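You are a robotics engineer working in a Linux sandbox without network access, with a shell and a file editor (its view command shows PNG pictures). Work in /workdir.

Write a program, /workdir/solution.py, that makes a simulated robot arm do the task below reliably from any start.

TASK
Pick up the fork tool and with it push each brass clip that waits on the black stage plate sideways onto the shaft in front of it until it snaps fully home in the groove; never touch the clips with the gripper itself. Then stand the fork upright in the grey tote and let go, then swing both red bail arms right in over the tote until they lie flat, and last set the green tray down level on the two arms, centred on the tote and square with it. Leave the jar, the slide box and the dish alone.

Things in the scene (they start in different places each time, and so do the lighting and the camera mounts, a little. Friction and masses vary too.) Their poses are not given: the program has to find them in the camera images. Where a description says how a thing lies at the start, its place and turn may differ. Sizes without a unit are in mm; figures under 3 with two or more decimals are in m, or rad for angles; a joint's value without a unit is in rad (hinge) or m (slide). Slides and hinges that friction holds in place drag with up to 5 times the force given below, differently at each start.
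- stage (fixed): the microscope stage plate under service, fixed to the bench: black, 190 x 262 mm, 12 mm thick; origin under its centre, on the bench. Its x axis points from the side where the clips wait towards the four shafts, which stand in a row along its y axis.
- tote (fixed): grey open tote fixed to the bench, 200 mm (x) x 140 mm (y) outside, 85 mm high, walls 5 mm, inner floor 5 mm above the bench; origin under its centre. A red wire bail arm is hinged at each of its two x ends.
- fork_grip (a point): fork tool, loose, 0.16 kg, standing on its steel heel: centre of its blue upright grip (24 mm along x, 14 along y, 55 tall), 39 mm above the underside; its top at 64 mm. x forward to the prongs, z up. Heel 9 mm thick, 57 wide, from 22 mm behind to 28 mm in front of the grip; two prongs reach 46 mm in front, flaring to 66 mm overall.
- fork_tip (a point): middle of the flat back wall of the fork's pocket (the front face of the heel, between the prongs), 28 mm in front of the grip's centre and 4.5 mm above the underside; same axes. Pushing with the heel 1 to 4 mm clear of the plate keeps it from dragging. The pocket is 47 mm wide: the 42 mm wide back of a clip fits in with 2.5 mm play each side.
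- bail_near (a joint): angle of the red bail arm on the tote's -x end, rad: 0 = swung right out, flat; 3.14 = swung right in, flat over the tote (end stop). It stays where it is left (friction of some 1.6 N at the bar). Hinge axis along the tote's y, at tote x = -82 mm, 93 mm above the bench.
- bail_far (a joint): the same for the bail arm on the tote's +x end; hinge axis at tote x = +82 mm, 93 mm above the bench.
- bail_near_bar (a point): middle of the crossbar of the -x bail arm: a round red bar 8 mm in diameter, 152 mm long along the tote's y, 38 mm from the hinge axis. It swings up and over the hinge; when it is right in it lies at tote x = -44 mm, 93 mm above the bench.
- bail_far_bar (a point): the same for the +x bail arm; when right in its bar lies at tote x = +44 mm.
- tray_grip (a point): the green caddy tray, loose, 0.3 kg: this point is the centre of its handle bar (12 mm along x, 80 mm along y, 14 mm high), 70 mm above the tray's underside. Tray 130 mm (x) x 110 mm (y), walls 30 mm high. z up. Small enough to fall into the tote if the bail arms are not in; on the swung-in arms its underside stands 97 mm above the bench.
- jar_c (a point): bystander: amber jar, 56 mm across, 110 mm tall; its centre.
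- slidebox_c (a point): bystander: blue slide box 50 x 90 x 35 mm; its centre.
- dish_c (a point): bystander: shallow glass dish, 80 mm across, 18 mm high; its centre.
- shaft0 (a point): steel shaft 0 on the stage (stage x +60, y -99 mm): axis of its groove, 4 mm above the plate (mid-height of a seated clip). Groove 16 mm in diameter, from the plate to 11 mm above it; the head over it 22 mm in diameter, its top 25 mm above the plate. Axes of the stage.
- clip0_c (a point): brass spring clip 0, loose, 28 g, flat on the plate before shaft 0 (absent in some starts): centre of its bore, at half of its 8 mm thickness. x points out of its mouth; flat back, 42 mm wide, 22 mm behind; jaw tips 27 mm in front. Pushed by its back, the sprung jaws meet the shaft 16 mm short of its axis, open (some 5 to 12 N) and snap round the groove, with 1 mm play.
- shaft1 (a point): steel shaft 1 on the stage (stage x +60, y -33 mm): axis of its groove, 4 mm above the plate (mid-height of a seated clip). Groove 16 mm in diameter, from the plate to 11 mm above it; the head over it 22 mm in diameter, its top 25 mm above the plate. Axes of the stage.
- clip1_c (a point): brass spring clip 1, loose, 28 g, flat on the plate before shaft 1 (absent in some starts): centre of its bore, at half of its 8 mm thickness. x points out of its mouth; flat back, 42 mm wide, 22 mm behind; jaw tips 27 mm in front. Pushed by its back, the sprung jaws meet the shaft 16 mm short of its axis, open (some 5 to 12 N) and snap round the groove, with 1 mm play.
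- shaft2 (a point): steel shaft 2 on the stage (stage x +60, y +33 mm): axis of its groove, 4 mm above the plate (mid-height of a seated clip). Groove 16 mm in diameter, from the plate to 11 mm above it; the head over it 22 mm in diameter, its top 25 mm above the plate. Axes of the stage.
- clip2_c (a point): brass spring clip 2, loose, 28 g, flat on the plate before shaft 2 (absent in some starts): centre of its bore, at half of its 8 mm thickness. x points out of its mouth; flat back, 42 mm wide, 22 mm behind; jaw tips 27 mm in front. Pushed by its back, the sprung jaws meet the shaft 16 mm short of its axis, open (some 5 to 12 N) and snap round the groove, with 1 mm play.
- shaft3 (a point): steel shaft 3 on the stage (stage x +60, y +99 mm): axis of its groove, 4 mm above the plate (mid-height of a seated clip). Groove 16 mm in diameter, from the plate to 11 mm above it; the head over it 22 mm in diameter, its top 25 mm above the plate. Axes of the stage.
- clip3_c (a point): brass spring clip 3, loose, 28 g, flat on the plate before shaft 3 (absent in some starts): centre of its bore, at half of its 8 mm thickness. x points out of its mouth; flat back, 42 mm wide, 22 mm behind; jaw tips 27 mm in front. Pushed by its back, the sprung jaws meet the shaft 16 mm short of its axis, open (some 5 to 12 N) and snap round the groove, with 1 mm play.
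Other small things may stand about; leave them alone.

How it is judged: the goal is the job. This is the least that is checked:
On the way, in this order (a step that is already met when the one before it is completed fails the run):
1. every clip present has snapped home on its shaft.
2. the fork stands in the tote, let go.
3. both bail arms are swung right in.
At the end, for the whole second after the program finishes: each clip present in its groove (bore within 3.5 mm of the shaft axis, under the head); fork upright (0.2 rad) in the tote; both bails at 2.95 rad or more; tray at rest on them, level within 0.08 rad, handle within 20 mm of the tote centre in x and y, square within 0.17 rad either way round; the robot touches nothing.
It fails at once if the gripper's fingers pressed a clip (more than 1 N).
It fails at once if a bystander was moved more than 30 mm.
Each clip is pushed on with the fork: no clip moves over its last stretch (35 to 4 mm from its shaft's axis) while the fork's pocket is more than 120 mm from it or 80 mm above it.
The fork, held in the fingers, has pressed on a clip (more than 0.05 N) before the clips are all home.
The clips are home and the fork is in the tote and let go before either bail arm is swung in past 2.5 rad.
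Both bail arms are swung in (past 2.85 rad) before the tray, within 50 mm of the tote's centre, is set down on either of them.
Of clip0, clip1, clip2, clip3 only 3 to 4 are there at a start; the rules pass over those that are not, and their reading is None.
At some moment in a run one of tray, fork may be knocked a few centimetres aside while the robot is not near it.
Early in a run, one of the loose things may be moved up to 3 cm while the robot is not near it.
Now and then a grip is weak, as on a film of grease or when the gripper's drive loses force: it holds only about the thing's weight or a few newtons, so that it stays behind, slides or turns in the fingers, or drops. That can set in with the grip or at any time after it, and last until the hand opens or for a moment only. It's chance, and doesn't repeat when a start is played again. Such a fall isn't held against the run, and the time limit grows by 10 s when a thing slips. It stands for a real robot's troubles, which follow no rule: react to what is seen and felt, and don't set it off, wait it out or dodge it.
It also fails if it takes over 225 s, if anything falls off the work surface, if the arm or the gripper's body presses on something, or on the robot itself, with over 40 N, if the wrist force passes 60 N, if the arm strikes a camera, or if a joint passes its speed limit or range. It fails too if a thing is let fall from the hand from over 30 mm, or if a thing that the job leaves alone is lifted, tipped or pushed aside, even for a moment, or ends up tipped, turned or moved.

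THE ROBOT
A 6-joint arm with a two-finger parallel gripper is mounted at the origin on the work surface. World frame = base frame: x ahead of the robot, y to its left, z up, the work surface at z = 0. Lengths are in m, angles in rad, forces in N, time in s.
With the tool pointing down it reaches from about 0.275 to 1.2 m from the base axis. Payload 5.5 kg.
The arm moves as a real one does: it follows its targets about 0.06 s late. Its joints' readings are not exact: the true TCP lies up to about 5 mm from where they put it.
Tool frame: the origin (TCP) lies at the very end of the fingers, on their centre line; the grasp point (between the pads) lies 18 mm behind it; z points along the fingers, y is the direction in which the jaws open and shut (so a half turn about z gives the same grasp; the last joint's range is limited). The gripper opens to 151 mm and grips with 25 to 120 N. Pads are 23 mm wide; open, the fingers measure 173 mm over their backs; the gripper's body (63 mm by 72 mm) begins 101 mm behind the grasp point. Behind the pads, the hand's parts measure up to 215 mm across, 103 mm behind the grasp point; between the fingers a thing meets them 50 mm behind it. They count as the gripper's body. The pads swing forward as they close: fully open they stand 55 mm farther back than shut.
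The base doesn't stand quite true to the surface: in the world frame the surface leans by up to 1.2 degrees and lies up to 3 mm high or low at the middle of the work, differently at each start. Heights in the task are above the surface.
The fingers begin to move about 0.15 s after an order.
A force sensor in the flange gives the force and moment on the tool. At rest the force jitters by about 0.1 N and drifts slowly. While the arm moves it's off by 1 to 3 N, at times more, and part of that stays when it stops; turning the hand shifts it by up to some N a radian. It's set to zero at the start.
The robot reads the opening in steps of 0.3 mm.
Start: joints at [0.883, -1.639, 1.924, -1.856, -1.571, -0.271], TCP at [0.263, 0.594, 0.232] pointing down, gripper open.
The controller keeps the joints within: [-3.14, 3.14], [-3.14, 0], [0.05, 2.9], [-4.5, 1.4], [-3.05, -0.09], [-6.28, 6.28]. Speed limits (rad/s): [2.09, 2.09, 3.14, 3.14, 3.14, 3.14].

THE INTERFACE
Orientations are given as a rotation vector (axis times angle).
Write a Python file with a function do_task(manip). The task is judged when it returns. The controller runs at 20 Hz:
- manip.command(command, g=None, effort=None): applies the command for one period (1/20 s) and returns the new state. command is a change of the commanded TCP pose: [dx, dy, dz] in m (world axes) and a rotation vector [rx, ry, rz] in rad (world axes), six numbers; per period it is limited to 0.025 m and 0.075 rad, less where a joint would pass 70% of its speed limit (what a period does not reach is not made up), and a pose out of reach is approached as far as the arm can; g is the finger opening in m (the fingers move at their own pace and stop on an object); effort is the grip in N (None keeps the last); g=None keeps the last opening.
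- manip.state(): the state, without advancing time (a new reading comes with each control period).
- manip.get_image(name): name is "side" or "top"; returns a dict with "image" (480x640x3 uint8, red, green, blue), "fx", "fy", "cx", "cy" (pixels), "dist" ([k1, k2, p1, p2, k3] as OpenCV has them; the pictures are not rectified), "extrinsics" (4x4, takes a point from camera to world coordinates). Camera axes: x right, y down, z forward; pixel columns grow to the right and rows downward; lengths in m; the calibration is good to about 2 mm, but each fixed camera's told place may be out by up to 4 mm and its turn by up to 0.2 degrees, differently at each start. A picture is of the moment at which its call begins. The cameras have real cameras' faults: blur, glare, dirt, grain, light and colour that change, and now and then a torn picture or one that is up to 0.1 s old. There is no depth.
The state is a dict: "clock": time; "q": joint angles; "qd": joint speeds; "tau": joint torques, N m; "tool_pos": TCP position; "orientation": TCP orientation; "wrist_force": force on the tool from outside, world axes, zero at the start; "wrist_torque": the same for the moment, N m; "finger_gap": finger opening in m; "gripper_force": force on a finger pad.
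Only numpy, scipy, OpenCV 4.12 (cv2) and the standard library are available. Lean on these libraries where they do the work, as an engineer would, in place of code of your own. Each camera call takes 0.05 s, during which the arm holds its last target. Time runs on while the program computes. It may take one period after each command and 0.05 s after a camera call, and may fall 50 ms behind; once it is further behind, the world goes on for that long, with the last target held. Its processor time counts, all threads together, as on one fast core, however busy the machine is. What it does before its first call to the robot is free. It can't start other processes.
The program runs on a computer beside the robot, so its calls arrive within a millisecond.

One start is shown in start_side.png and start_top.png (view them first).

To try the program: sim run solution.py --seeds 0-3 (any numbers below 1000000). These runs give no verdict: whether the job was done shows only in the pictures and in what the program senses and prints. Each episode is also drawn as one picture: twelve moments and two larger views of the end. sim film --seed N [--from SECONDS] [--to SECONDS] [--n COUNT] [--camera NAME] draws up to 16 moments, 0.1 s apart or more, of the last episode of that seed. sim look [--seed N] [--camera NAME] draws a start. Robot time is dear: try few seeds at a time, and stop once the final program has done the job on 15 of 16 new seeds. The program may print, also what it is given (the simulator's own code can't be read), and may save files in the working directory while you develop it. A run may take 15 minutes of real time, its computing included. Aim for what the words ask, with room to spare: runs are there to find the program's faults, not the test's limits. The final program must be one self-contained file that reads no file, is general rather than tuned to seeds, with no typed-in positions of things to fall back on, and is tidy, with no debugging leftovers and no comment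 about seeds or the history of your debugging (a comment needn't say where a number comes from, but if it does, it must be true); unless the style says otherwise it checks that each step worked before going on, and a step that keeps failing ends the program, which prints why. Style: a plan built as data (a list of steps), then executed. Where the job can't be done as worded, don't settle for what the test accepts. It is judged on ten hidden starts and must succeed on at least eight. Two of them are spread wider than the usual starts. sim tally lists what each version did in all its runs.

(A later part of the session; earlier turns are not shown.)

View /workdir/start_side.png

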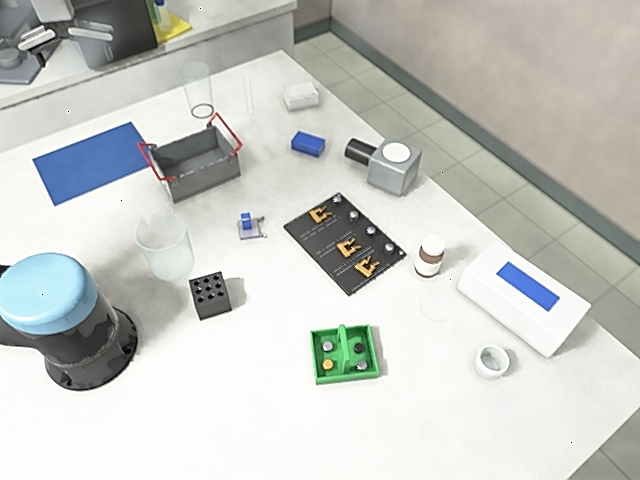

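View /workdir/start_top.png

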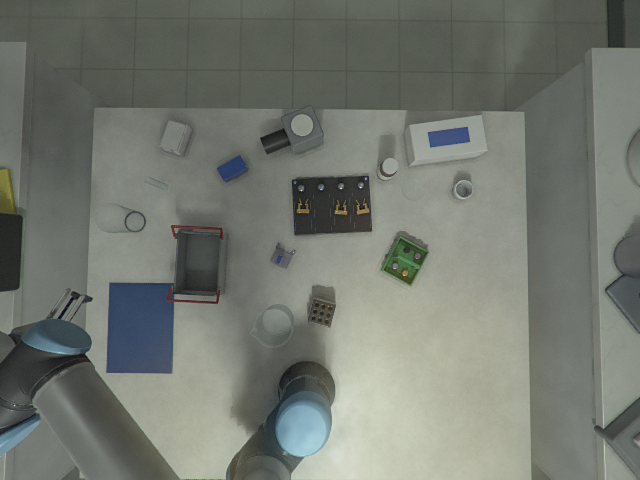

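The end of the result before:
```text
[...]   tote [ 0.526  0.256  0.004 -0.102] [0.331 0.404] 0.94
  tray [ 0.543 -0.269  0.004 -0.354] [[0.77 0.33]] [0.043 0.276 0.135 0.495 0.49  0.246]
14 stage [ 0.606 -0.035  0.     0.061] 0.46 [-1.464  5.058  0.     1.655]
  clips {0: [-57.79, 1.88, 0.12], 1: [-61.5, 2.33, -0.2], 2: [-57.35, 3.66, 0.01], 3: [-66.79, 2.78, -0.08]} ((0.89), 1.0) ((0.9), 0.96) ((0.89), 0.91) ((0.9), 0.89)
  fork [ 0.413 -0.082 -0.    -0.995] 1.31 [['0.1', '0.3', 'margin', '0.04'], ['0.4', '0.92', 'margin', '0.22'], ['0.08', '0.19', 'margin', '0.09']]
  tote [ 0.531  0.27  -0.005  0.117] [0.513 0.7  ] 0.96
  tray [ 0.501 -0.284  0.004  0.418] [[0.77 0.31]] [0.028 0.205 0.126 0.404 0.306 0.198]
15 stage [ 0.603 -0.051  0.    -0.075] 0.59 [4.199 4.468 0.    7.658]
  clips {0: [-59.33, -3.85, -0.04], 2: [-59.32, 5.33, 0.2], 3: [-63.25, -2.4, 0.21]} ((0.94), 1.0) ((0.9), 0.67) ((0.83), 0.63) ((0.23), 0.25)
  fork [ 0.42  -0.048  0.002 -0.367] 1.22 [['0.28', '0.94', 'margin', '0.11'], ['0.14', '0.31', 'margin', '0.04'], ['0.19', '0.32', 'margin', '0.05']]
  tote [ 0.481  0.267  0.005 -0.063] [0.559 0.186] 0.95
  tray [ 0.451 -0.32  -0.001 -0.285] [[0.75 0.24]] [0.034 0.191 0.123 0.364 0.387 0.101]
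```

View /workdir/z.png

View /workdir/z2.png

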